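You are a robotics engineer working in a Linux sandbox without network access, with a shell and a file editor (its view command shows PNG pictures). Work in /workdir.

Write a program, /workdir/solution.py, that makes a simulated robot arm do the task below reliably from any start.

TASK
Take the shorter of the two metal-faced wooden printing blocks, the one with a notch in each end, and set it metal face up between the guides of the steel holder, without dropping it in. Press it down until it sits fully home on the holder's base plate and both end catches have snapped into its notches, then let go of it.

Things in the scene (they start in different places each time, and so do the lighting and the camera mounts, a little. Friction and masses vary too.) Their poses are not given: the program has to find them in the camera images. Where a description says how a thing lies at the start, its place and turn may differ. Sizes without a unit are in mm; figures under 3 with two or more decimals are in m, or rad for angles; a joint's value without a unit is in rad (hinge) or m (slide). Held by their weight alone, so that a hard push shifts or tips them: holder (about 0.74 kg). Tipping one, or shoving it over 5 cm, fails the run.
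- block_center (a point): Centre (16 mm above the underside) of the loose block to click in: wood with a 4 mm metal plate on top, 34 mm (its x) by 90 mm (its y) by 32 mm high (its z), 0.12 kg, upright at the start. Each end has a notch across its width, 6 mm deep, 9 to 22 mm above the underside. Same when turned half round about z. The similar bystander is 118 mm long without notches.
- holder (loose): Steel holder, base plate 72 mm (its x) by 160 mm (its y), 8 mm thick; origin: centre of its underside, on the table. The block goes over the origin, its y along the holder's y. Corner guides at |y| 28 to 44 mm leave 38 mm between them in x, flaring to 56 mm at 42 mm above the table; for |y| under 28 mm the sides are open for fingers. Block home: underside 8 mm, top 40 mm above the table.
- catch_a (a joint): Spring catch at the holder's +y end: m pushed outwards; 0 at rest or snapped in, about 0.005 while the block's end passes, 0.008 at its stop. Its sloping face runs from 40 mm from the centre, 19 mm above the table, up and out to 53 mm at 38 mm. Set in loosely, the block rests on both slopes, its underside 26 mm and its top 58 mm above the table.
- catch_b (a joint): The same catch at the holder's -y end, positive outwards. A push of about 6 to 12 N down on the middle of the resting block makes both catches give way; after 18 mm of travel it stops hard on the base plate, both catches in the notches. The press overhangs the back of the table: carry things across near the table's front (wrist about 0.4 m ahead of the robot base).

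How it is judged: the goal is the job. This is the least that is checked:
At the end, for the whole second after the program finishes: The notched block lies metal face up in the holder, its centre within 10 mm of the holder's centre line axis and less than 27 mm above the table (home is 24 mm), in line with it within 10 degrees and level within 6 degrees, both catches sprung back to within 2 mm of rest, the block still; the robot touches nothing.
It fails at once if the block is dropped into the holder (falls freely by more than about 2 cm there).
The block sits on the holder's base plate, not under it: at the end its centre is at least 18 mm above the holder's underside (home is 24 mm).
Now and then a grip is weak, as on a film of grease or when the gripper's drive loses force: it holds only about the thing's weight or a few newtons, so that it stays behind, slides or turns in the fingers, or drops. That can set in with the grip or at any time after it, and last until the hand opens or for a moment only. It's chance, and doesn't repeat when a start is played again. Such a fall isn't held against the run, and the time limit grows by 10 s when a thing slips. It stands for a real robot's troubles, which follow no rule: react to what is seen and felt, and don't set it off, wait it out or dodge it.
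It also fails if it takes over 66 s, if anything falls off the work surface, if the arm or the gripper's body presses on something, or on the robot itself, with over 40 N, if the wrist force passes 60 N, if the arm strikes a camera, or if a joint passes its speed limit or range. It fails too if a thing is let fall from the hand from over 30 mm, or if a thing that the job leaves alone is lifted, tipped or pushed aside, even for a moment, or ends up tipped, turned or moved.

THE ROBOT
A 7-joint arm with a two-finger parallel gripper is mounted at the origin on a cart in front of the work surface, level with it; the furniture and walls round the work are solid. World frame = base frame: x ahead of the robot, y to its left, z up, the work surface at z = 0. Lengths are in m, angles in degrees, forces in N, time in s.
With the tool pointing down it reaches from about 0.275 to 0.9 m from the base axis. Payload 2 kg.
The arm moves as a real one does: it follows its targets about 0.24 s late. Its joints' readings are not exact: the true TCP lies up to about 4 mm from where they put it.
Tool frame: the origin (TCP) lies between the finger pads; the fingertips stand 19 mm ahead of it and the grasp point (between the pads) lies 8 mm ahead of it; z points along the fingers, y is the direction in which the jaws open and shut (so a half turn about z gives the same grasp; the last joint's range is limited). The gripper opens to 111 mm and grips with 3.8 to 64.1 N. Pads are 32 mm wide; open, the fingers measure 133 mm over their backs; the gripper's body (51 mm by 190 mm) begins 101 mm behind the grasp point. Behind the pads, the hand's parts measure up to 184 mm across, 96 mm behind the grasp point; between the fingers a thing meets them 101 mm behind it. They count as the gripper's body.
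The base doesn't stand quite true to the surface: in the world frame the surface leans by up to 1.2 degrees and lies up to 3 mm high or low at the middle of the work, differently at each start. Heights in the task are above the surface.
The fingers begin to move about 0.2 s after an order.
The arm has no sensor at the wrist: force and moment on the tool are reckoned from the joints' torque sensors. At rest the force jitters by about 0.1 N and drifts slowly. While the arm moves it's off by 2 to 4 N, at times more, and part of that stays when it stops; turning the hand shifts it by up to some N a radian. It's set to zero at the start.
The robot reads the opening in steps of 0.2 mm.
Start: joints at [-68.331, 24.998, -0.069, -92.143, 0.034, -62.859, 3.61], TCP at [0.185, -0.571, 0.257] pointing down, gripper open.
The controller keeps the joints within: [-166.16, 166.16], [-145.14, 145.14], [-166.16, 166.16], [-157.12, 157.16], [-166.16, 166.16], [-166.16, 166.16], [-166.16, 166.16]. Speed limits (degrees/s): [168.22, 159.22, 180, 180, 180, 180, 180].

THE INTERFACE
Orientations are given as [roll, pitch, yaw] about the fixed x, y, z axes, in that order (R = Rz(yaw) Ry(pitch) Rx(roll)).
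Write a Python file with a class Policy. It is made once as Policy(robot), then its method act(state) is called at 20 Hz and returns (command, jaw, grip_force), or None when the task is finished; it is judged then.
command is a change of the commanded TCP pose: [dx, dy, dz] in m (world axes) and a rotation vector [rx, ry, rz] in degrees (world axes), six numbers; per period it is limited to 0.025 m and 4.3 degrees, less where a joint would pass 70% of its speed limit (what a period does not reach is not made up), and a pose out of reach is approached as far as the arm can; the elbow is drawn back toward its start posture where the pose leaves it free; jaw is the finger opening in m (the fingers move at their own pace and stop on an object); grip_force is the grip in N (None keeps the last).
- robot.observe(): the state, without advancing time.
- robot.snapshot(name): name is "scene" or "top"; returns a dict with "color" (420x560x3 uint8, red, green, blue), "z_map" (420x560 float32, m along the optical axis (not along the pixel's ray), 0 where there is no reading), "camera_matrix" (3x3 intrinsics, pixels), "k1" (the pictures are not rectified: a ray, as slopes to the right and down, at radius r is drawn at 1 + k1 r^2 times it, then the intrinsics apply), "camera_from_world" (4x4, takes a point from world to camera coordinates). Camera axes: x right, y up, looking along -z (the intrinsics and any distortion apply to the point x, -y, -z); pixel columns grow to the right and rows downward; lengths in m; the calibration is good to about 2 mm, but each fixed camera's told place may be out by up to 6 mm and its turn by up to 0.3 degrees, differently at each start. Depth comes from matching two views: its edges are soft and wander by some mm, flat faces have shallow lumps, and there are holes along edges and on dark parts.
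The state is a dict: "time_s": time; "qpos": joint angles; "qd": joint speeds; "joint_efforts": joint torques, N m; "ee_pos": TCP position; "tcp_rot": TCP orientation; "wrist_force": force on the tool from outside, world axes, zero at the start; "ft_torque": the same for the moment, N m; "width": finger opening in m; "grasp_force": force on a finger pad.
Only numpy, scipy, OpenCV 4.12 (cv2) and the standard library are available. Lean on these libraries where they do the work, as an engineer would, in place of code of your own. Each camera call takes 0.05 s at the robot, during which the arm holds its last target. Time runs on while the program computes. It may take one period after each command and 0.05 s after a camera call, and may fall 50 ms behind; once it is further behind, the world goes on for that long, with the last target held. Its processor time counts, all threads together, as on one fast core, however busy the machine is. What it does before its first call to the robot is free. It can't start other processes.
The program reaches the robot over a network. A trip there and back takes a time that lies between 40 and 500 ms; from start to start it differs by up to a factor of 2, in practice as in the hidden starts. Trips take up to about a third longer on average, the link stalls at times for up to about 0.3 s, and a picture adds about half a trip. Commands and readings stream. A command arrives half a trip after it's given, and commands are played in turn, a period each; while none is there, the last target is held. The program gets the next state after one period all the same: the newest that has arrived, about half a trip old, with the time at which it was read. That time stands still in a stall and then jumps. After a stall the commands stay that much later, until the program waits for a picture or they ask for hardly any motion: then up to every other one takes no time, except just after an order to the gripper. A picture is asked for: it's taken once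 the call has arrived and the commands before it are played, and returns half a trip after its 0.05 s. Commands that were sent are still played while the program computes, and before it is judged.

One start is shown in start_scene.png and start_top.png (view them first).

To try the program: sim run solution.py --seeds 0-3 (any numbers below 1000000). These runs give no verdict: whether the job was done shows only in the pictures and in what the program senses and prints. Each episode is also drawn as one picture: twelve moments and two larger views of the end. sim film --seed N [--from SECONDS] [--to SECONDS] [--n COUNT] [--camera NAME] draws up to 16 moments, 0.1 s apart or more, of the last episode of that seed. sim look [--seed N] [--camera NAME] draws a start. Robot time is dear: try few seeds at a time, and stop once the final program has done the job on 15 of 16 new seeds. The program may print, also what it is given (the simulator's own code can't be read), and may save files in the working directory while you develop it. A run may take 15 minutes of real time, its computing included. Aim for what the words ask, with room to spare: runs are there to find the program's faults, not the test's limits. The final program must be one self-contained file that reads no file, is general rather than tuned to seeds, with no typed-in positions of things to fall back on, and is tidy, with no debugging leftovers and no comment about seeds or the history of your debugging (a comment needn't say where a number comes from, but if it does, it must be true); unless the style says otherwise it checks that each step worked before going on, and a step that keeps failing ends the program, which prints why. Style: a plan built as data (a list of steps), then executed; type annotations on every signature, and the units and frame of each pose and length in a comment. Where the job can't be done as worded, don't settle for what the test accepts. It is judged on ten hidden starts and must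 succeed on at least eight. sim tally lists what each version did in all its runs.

View /workdir/start_scene.png

View /workdir/start_top.png

```bash
cd /workdir; ls -la; sim --help; sim run --help; sim look --help; sim film --help; python3 -V; nproc
```

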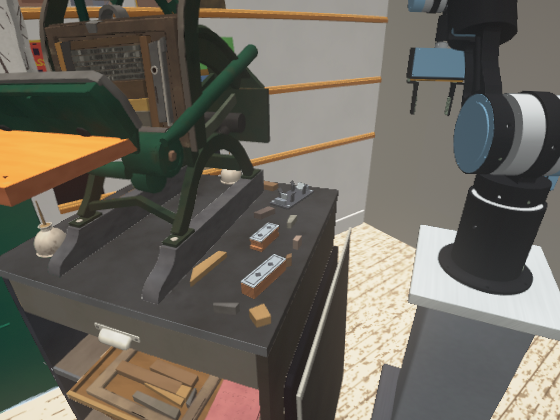

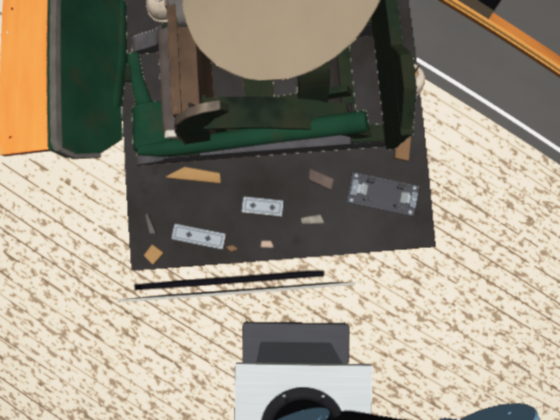

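```text
total 608
drwxr-xr-x  3 agent agent   4096 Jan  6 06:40 .
drwxr-xr-x 23 root  root    4096 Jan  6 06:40 ..
drwxr-xr-x  2 agent agent   4096 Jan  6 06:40 pics
-rw-r--r--  1 agent agent 279212 Jan  1  1970 start_scene.png
-rw-r--r--  1 agent agent 323772 Jan  1  1970 start_top.png
usage: sim [-h] {run,look,film,tally} ...

positional arguments:
  {run,look,film,tally}

options:
  -h, --help            show this help message and exit
usage: sim run [-h] [--seeds SEEDS] [--film] program

positional arguments:
  program

options:
  -h, --help     show this help message and exit
  --seeds SEEDS
  --film
usage: sim look [-h] [--seed SEED] [--camera CAMERA]

options:
  -h, --help       show this help message and exit
  --seed SEED
  --camera CAMERA
usage: sim film [-h] [--seed SEED] [--from START] [--to STOP] [--n N]
                [--camera CAMERA]

options:
  -h, --help       show this help message and exit
  --seed SEED
  --from START
  --to STOP
  --n N
  --camera CAMERA
Python 3.13.15
4
```

```bash
cd /workdir; mkdir -p data; cat > probe.py <<'E'
import numpy as np, pickle, time, os
class Policy:
    def __init__(s, robot):
        s.r=robot
        d={'state':robot.observe()}
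        for k in range(3):
            for n in ('top','scene'):
                d[n+str(k)]=robot.snapshot(n)
                print(n, robot.observe()['time_s'])
        i=len(os.listdir('data'))
        pickle.dump(d,open(f'data/p{int(time.time()*1000)}.pkl','wb'))
        print(d['state'])
        for n in ('top0','scene0'): print(d[n]['camera_matrix'],d[n]['k1'],np.linalg.inv(d[n]['camera_from_world']))
    def act(s,state): return None
E
sim run probe.py --seeds 0-7; ls data pics
```

```text
seed 0: ran (2.72 s)
  peaks (forces smoothed over 0.04 s; joint_speed as a share of its limit): {'wrist_N': 0.02, 'joint_speed': 0.0}
  printed:
    top 0.175
    scene 0.3917
    top 0.6333
    scene 0.8583
    top 1.0917
    scene 1.3417
    {'time_s': 0.0, 'qpos': array([-6.83306819e+01,  2.49981319e+01, -6.48130588e-02, -9.21892952e+01,
            4.14859545e-02, -6.28609245e+01,  3.60977351e+00]), 'qd': array([-0.05245795, -0.02314313, -0.03963389, -0.00356129,  0.02391135,
            0.06337968,  0.00848339]), 'joint_efforts': array([-2.48895192e-01, -4.43131751e+01, -2.01782622e+00,  1.39724617e+01,
           -7.14200473e-01,  2.31985901e-02,  2.10045855e-02]), 'ee_pos': array([ 0.1851558 , -0.5702704 ,  0.25716032]), 'tcp_rot': array([-1.79993549e+02,  4.88376092e-02, -7.20181451e+01]), 'wrist_force': array([0., 0., 0.]), 'ft_torque': array([-0.00302423, -0.00195618, -0.00454892]), 'grasp_force': 0.0, 'width': 0.111244}
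    [[597.51672856   0.         278.211919  ]
     [  0.         597.51672856 211.06192916]
     [  0.           0.           1.        ]] -0.22006644042003942 [[ 0.00268365  0.99809371 -0.06165823  0.41275091]
     [-0.99995075  0.00208927 -0.00970227  0.07837117]
     [-0.00955495  0.06168123  0.99805016  1.35966072]
     [ 0.          0.          0.          1.        ]]
    [[334.48464104   0.         275.31995673]
     [  0.         334.48464104 217.60866246]
     [  0.           0.           1.        ]] -0.05545494346001272 [[-0.91682684  0.17541476 -0.35868958  0.16089729]
     [-0.39846112 -0.45963191  0.79370476  0.72496948]
     [-0.02563765  0.87061367  0.49129883  0.45542679]
     [ 0.          0.          0.          1.        ]]
seed 1: ran (2.6 s)
  peaks (forces smoothed over 0.04 s; joint_speed as a share of its limit): {'wrist_N': 0.02, 'joint_speed': 0.0}
  printed:
    top 0.15
    scene 0.3417
    top 0.575
    scene 0.7917
    top 1.0417
    scene 1.25
    {'time_s': 0.0, 'qpos': array([-6.83318029e+01,  2.50365141e+01, -6.54372161e-02, -9.21447632e+01,
            4.04869962e-02, -6.28604715e+01,  3.60960020e+00]), 'qd': array([-0.04683147, -0.00784101,  0.06409544,  0.06069136,  0.02078597,
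           -0.00681747,  0.03954242]), 'joint_efforts': array([ 5.68592542e-01, -3.89028119e+01, -1.70813219e+00,  1.52836570e+01,
           -6.37590006e-01,  1.30598535e-02,  2.06516230e-02]), 'ee_pos': array([ 0.18527385, -0.57063078,  0.25705242]), 'tcp_rot': array([-1.79994321e+02,  4.21724947e-02, -7.20191814e+01]), 'wrist_force': array([0., 0., 0.]), 'ft_torque': array([ 0.00448892, -0.01027043,  0.00303861]), 'grasp_force': 0.0, 'width': 0.111244}
    [[597.51672856   0.         278.211919  ]
     [  0.         597.51672856 211.06192916]
     [  0.           0.           1.        ]] -0.22006644042003942 [[-0.019197    0.99959776 -0.02087544  0.43445896]
     [-0.99978918 -0.01904017  0.00768571  0.08429729]
     [ 0.00728515  0.02101858  0.99975254  1.35321751]
     [ 0.          0.          0.          1.        ]]
    [[334.48464104   0.         275.31995673]
     [  0.         334.48464104 217.60866246]
     [  0.           0.           1.        ]] -0.05545494346001272 [[-0.89543952  0.22962442 -0.3813931   0.18436489]
     [-0.4450377  -0.43981413  0.78006729  0.74887558]
     [ 0.01138043  0.86823739  0.49601847  0.45218882]
     [ 0.          0.          0.          1.        ]]
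seed 2: ran (2.32 s)
  peaks (forces smoothed over 0.04 s; joint_speed as a share of its limit): {'wrist_N': 0.04, 'joint_speed': 0.0}
  printed:
    top 0.2167
    scene 0.3833
    top 0.5333
    scene 0.6917
    top 0.8417
    scene 0.9833
    {'time_s': 0.0, 'qpos': array([-6.83301853e+01,  2.49982192e+01, -6.47731746e-02, -9.21447511e+01,
            4.16655096e-02, -6.28609677e+01,  3.60965462e+00]), 'qd': array([ 0.03248083,  0.02071405,  0.01747819, -0.057903  ,  0.02992604,
            0.03110611, -0.00928845]), 'joint_efforts': array([-4.44834299e-01, -4.42640093e+01, -2.11176178e+00,  1.53328645e+01,
           -7.21159701e-01,  2.75472692e-02, -3.70063995e-03]), 'ee_pos': array([ 0.18531347, -0.57065035,  0.25745113]), 'tcp_rot': array([-1.79990562e+02,  4.52414811e-03, -7.20175529e+01]), 'wrist_force': array([0., 0., 0.]), 'ft_torque': array([ 0.00113052,  0.00589799, -0.00321226]), 'grasp_force': 0.0, 'width': 0.111244}
    [[597.51672856   0.         278.211919  ]
     [  0.         597.51672856 211.06192916]
     [  0.           0.           1.        ]] -0.22006644042003942 [[-0.02938242  0.99757633 -0.06307242  0.39346956]
     [-0.99939579 -0.03049087 -0.01668397  0.05613148]
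     [-0.01856667  0.0625441   0.99786949  1.3801946 ]
     [ 0.          0.          0.          1.        ]]
    [[334.48464104   0.         275.31995673]
     [  0.         334.48464104 217.60866246]
     [  0.           0.           1.        ]] -0.05545494346001272 [[-0.90186736  0.21236934 -0.37621076  0.1544659 ]
     [-0.43196561 -0.4561957   0.77800462  0.72335101]
     [-0.00640141  0.86416708  0.50316426  0.46125778]
     [ 0.          0.          0.          1.        ]]
seed 3: ran (2.53 s)
  peaks (forces smoothed over 0.04 s; joint_speed as a share of its limit): {'wrist_N': 0.02, 'joint_speed': 0.0}
  printed:
    top 0.15
    scene 0.3583
    top 0.5667
    scene 0.7667
    top 0.9667
    scene 1.175
    {'time_s': 0.0, 'qpos': array([-6.83297469e+01,  2.50367583e+01, -6.44170036e-02, -9.21889071e+01,
            4.24581470e-02, -6.28598884e+01,  3.60968584e+00]), 'qd': array([-0.00882603,  0.04017821, -0.00721116, -0.02193445, -0.00492545,
           -0.03523326, -0.00316742]), 'joint_efforts': array([-7.72074377e-01, -3.92098703e+01, -2.36455200e+00,  1.38189975e+01,
           -7.49814497e-01, -4.48432702e-03,  2.53930218e-02]), 'ee_pos': array([ 0.18516456, -0.57024173,  0.25675835]), 'tcp_rot': array([-1.79994913e+02,  8.60280057e-02, -7.20172097e+01]), 'wrist_force': array([0., 0., 0.]), 'ft_torque': array([-0.00298757, -0.00415326, -0.00635106]), 'grasp_force': 0.0, 'width': 0.111244}
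    [[597.51672856   0.         278.211919  ]
     [  0.         597.51672856 211.06192916]
     [  0.           0.           1.        ]] -0.22006644042003942 [[-0.01239885  0.99780001 -0.06512608  0.38629618]
     [-0.9998823  -0.01296059 -0.0082101   0.06695256]
     [-0.00903611  0.06501662  0.99784327  1.37209419]
     [ 0.          0.          0.          1.        ]]
    [[334.48464104   0.         275.31995673]
     [  0.         334.48464104 217.60866246]
     [  0.           0.           1.        ]] -0.05545494346001272 [[-8.96960680e-01  2.13880359e-01 -3.86932463e-01  1.56595818e-01]
     [-4.42110059e-01 -4.34881709e-01  7.84484923e-01  7.38754296e-01]
     [-4.83933813e-04  8.74718864e-01  4.84630451e-01  4.53291960e-01]
     [ 0.00000000e+00  0.00000000e+00  0.00000000e+00  1.00000000e+00]]
seed 4: ran (2.81 s)
  peaks (forces smoothed over 0.04 s; joint_speed as a share of its limit): {'wrist_N': 0.02, 'joint_speed': 0.0}
  printed:
    top 0.1833
    scene 0.4333
    top 0.6917
    scene 0.9333
    top 1.1917
    scene 1.45
    {'time_s': 0.0, 'qpos': array([-6.83316276e+01,  2.49982247e+01, -6.52730980e-02, -9.21889361e+01,
            4.06796261e-02, -6.28601550e+01,  3.60947739e+00]), 'qd': array([-0.01797859, -0.02368199, -0.01670019,  0.02530447,  0.01598307,
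           -0.07802003,  0.00175936]), 'joint_efforts': array([ 4.66729047e-01, -4.47548675e+01, -1.81349612e+00,  1.38817722e+01,
           -6.70896529e-01,  2.31379348e-02, -9.20742573e-03]), 'ee_pos': array([ 0.18514089, -0.57028332,  0.25716276]), 'tcp_rot': array([-1.79994393e+02,  4.77461280e-02, -7.20188439e+01]), 'wrist_force': array([0., 0., 0.]), 'ft_torque': array([ 0.01179656, -0.00847278,  0.01266816]), 'grasp_force': 0.0, 'width': 0.111244}
    [[597.51672856   0.         278.211919  ]
     [  0.         597.51672856 211.06192916]
     [  0.           0.           1.        ]] -0.22006644042003942 [[-0.03232425  0.99803844 -0.05361364  0.42980562]
     [-0.99943426 -0.03177775  0.01101478  0.0867784 ]
     [ 0.00928945  0.05393935  0.998501    1.35256119]
     [ 0.          0.          0.          1.        ]]
    [[334.48464104   0.         275.31995673]
     [  0.         334.48464104 217.60866246]
     [  0.           0.           1.        ]] -0.05545494346001272 [[-0.90275737  0.23153298 -0.36252117  0.17715217]
     [-0.42966223 -0.44523904  0.78559059  0.7545045 ]
     [ 0.02048155  0.86495935  0.5014238   0.47366699]
     [ 0.          0.          0.          1.        ]]
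seed 5: ran (2.45 s)
  peaks (forces smoothed over 0.04 s; joint_speed as a share of its limit): {'wrist_N': 0.02, 'joint_speed': 0.0}
  printed:
    top 0.1167
    scene 0.475
    top 0.6333
    scene 0.7917
    top 0.9583
    scene 1.1167
    {'time_s': 0.0, 'qpos': array([-6.83303558e+01,  2.50359093e+01, -6.49209464e-02, -9.21895971e+01,
            4.16856192e-02, -6.28613503e+01,  3.60945857e+00]), 'qd': array([-0.02914125, -0.04992126,  0.01684867,  0.00414584,  0.03814198,
           -0.10131854, -0.02852361]), 'joint_efforts': array([-3.69009158e-01, -3.84458797e+01, -2.03106411e+00,  1.39889920e+01,
           -7.30876664e-01,  3.46050577e-02,  3.02896239e-02]), 'ee_pos': array([ 0.18514465, -0.57023315,  0.25676379]), 'tcp_rot': array([-1.79995892e+02,  8.72712959e-02, -7.20176960e+01]), 'wrist_force': array([0., 0., 0.]), 'ft_torque': array([-0.00099694,  0.00266851,  0.00427764]), 'grasp_force': 0.0, 'width': 0.111244}
    [[597.51672856   0.         278.211919  ]
     [  0.         597.51672856 211.06192916]
     [  0.           0.           1.        ]] -0.22006644042003942 [[-0.02030365  0.99724107 -0.07140034  0.38784457]
     [-0.99968596 -0.02129881 -0.01320409  0.05786565]
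     [-0.01468841  0.07110983  0.99736034  1.37936582]
     [ 0.          0.          0.          1.        ]]
    [[334.48464104   0.         275.31995673]
     [  0.         334.48464104 217.60866246]
     [  0.           0.           1.        ]] -0.05545494346001272 [[-0.89406725  0.19601356 -0.40276847  0.16591889]
     [-0.44761039 -0.42506653  0.78674226  0.75024451]
     [-0.01699125  0.88368384  0.46777577  0.45878103]
     [ 0.          0.          0.          1.        ]]
seed 6: ran (2.68 s)
  peaks (forces smoothed over 0.04 s; joint_speed as a share of its limit): {'wrist_N': 0.04, 'joint_speed': 0.0}
  printed:
    top 0.15
    scene 0.3833
    top 0.5833
    scene 0.7833
    top 0.95
    scene 1.3333
    {'time_s': 0.0, 'qpos': array([-6.83316354e+01,  2.50362573e+01, -6.53369852e-02, -9.21447412e+01,
            4.05677502e-02, -6.28606735e+01,  3.60961737e+00]), 'qd': array([ 0.00526239, -0.02841046, -0.0333495 ,  0.03128352, -0.02937573,
           -0.03230052,  0.00872724]), 'joint_efforts': array([ 4.09323604e-01, -3.87538045e+01, -1.76747404e+00,  1.52954611e+01,
           -6.88733675e-01,  2.77023484e-02,  4.71567566e-03]), 'ee_pos': array([ 0.18527661, -0.57062918,  0.25705509]), 'tcp_rot': array([-1.79994202e+02,  4.21032572e-02, -7.20189769e+01]), 'wrist_force': array([0., 0., 0.]), 'ft_torque': array([0.00518982, 0.00188863, 0.00240707]), 'grasp_force': 0.0, 'width': 0.111244}
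    [[597.51672856   0.         278.211919  ]
     [  0.         597.51672856 211.06192916]
     [  0.           0.           1.        ]] -0.22006644042003942 [[ 0.02475151  0.9987757  -0.0428307   0.41488204]
     [-0.99967016  0.02443462 -0.00790641  0.05885289]
     [-0.00685018  0.04301226  0.99905106  1.38098565]
     [ 0.          0.          0.          1.        ]]
    [[334.48464104   0.         275.31995673]
     [  0.         334.48464104 217.60866246]
     [  0.           0.           1.        ]] -0.05545494346001272 [[-0.90905939  0.19724007 -0.36702504  0.18513708]
     [-0.41654851 -0.45117224  0.78925974  0.7568611 ]
     [-0.00991786  0.87036772  0.49230242  0.48049397]
     [ 0.          0.          0.          1.        ]]
seed 7: ran (2.48 s)
  peaks (forces smoothed over 0.04 s; joint_speed as a share of its limit): {'wrist_N': 0.02, 'joint_speed': 0.0}
  printed:
    top 0.1417
    scene 0.3333
    top 0.525
    scene 0.725
    top 0.9167
    scene 1.1417
    {'time_s': 0.0, 'qpos': array([-6.83300094e+01,  2.50362225e+01, -6.47789471e-02, -9.21448514e+01,
            4.21284641e-02, -6.28611407e+01,  3.60960675e+00]), 'qd': array([-0.00045731,  0.01029054,  0.04378862, -0.01133093,  0.02544269,
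            0.01645525, -0.03131861]), 'joint_efforts': array([-6.39911571e-01, -3.86439220e+01, -2.23008601e+00,  1.53483716e+01,
           -7.51212676e-01, -2.34850274e-04,  2.26683166e-02]), 'ee_pos': array([ 0.18530431, -0.5706159 ,  0.25705299]), 'tcp_rot': array([-1.79992614e+02,  4.27474250e-02, -7.20175465e+01]), 'wrist_force': array([0., 0., 0.]), 'ft_torque': array([-0.00633508,  0.00424251,  0.01149323]), 'grasp_force': 0.0, 'width': 0.111244}
    [[597.51672856   0.         278.211919  ]
     [  0.         597.51672856 211.06192916]
     [  0.           0.           1.        ]] -0.22006644042003942 [[-0.01479457  0.99857225 -0.05132823  0.40014086]
     [-0.99981474 -0.01414181  0.01305739  0.07114368]
     [ 0.01231287  0.0515119   0.99859647  1.34874741]
     [ 0.          0.          0.          1.        ]]
    [[334.48464104   0.         275.31995673]
     [  0.         334.48464104 217.60866246]
     [  0.           0.           1.        ]] -0.05545494346001272 [[-0.89427522  0.18405373 -0.40791672  0.14334018]
     [-0.44674793 -0.42059246  0.78963174  0.7293286 ]
     [-0.02623203  0.88838404  0.45835103  0.45259754]
     [ 0.          0.          0.          1.        ]]
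8 run
data:
p1799217639987.pkl
p1799217640086.pkl
p1799217640274.pkl
p1799217640416.pkl
p1799217646862.pkl
p1799217647155.pkl
p1799217647218.pkl
p1799217647660.pkl

pics:
```

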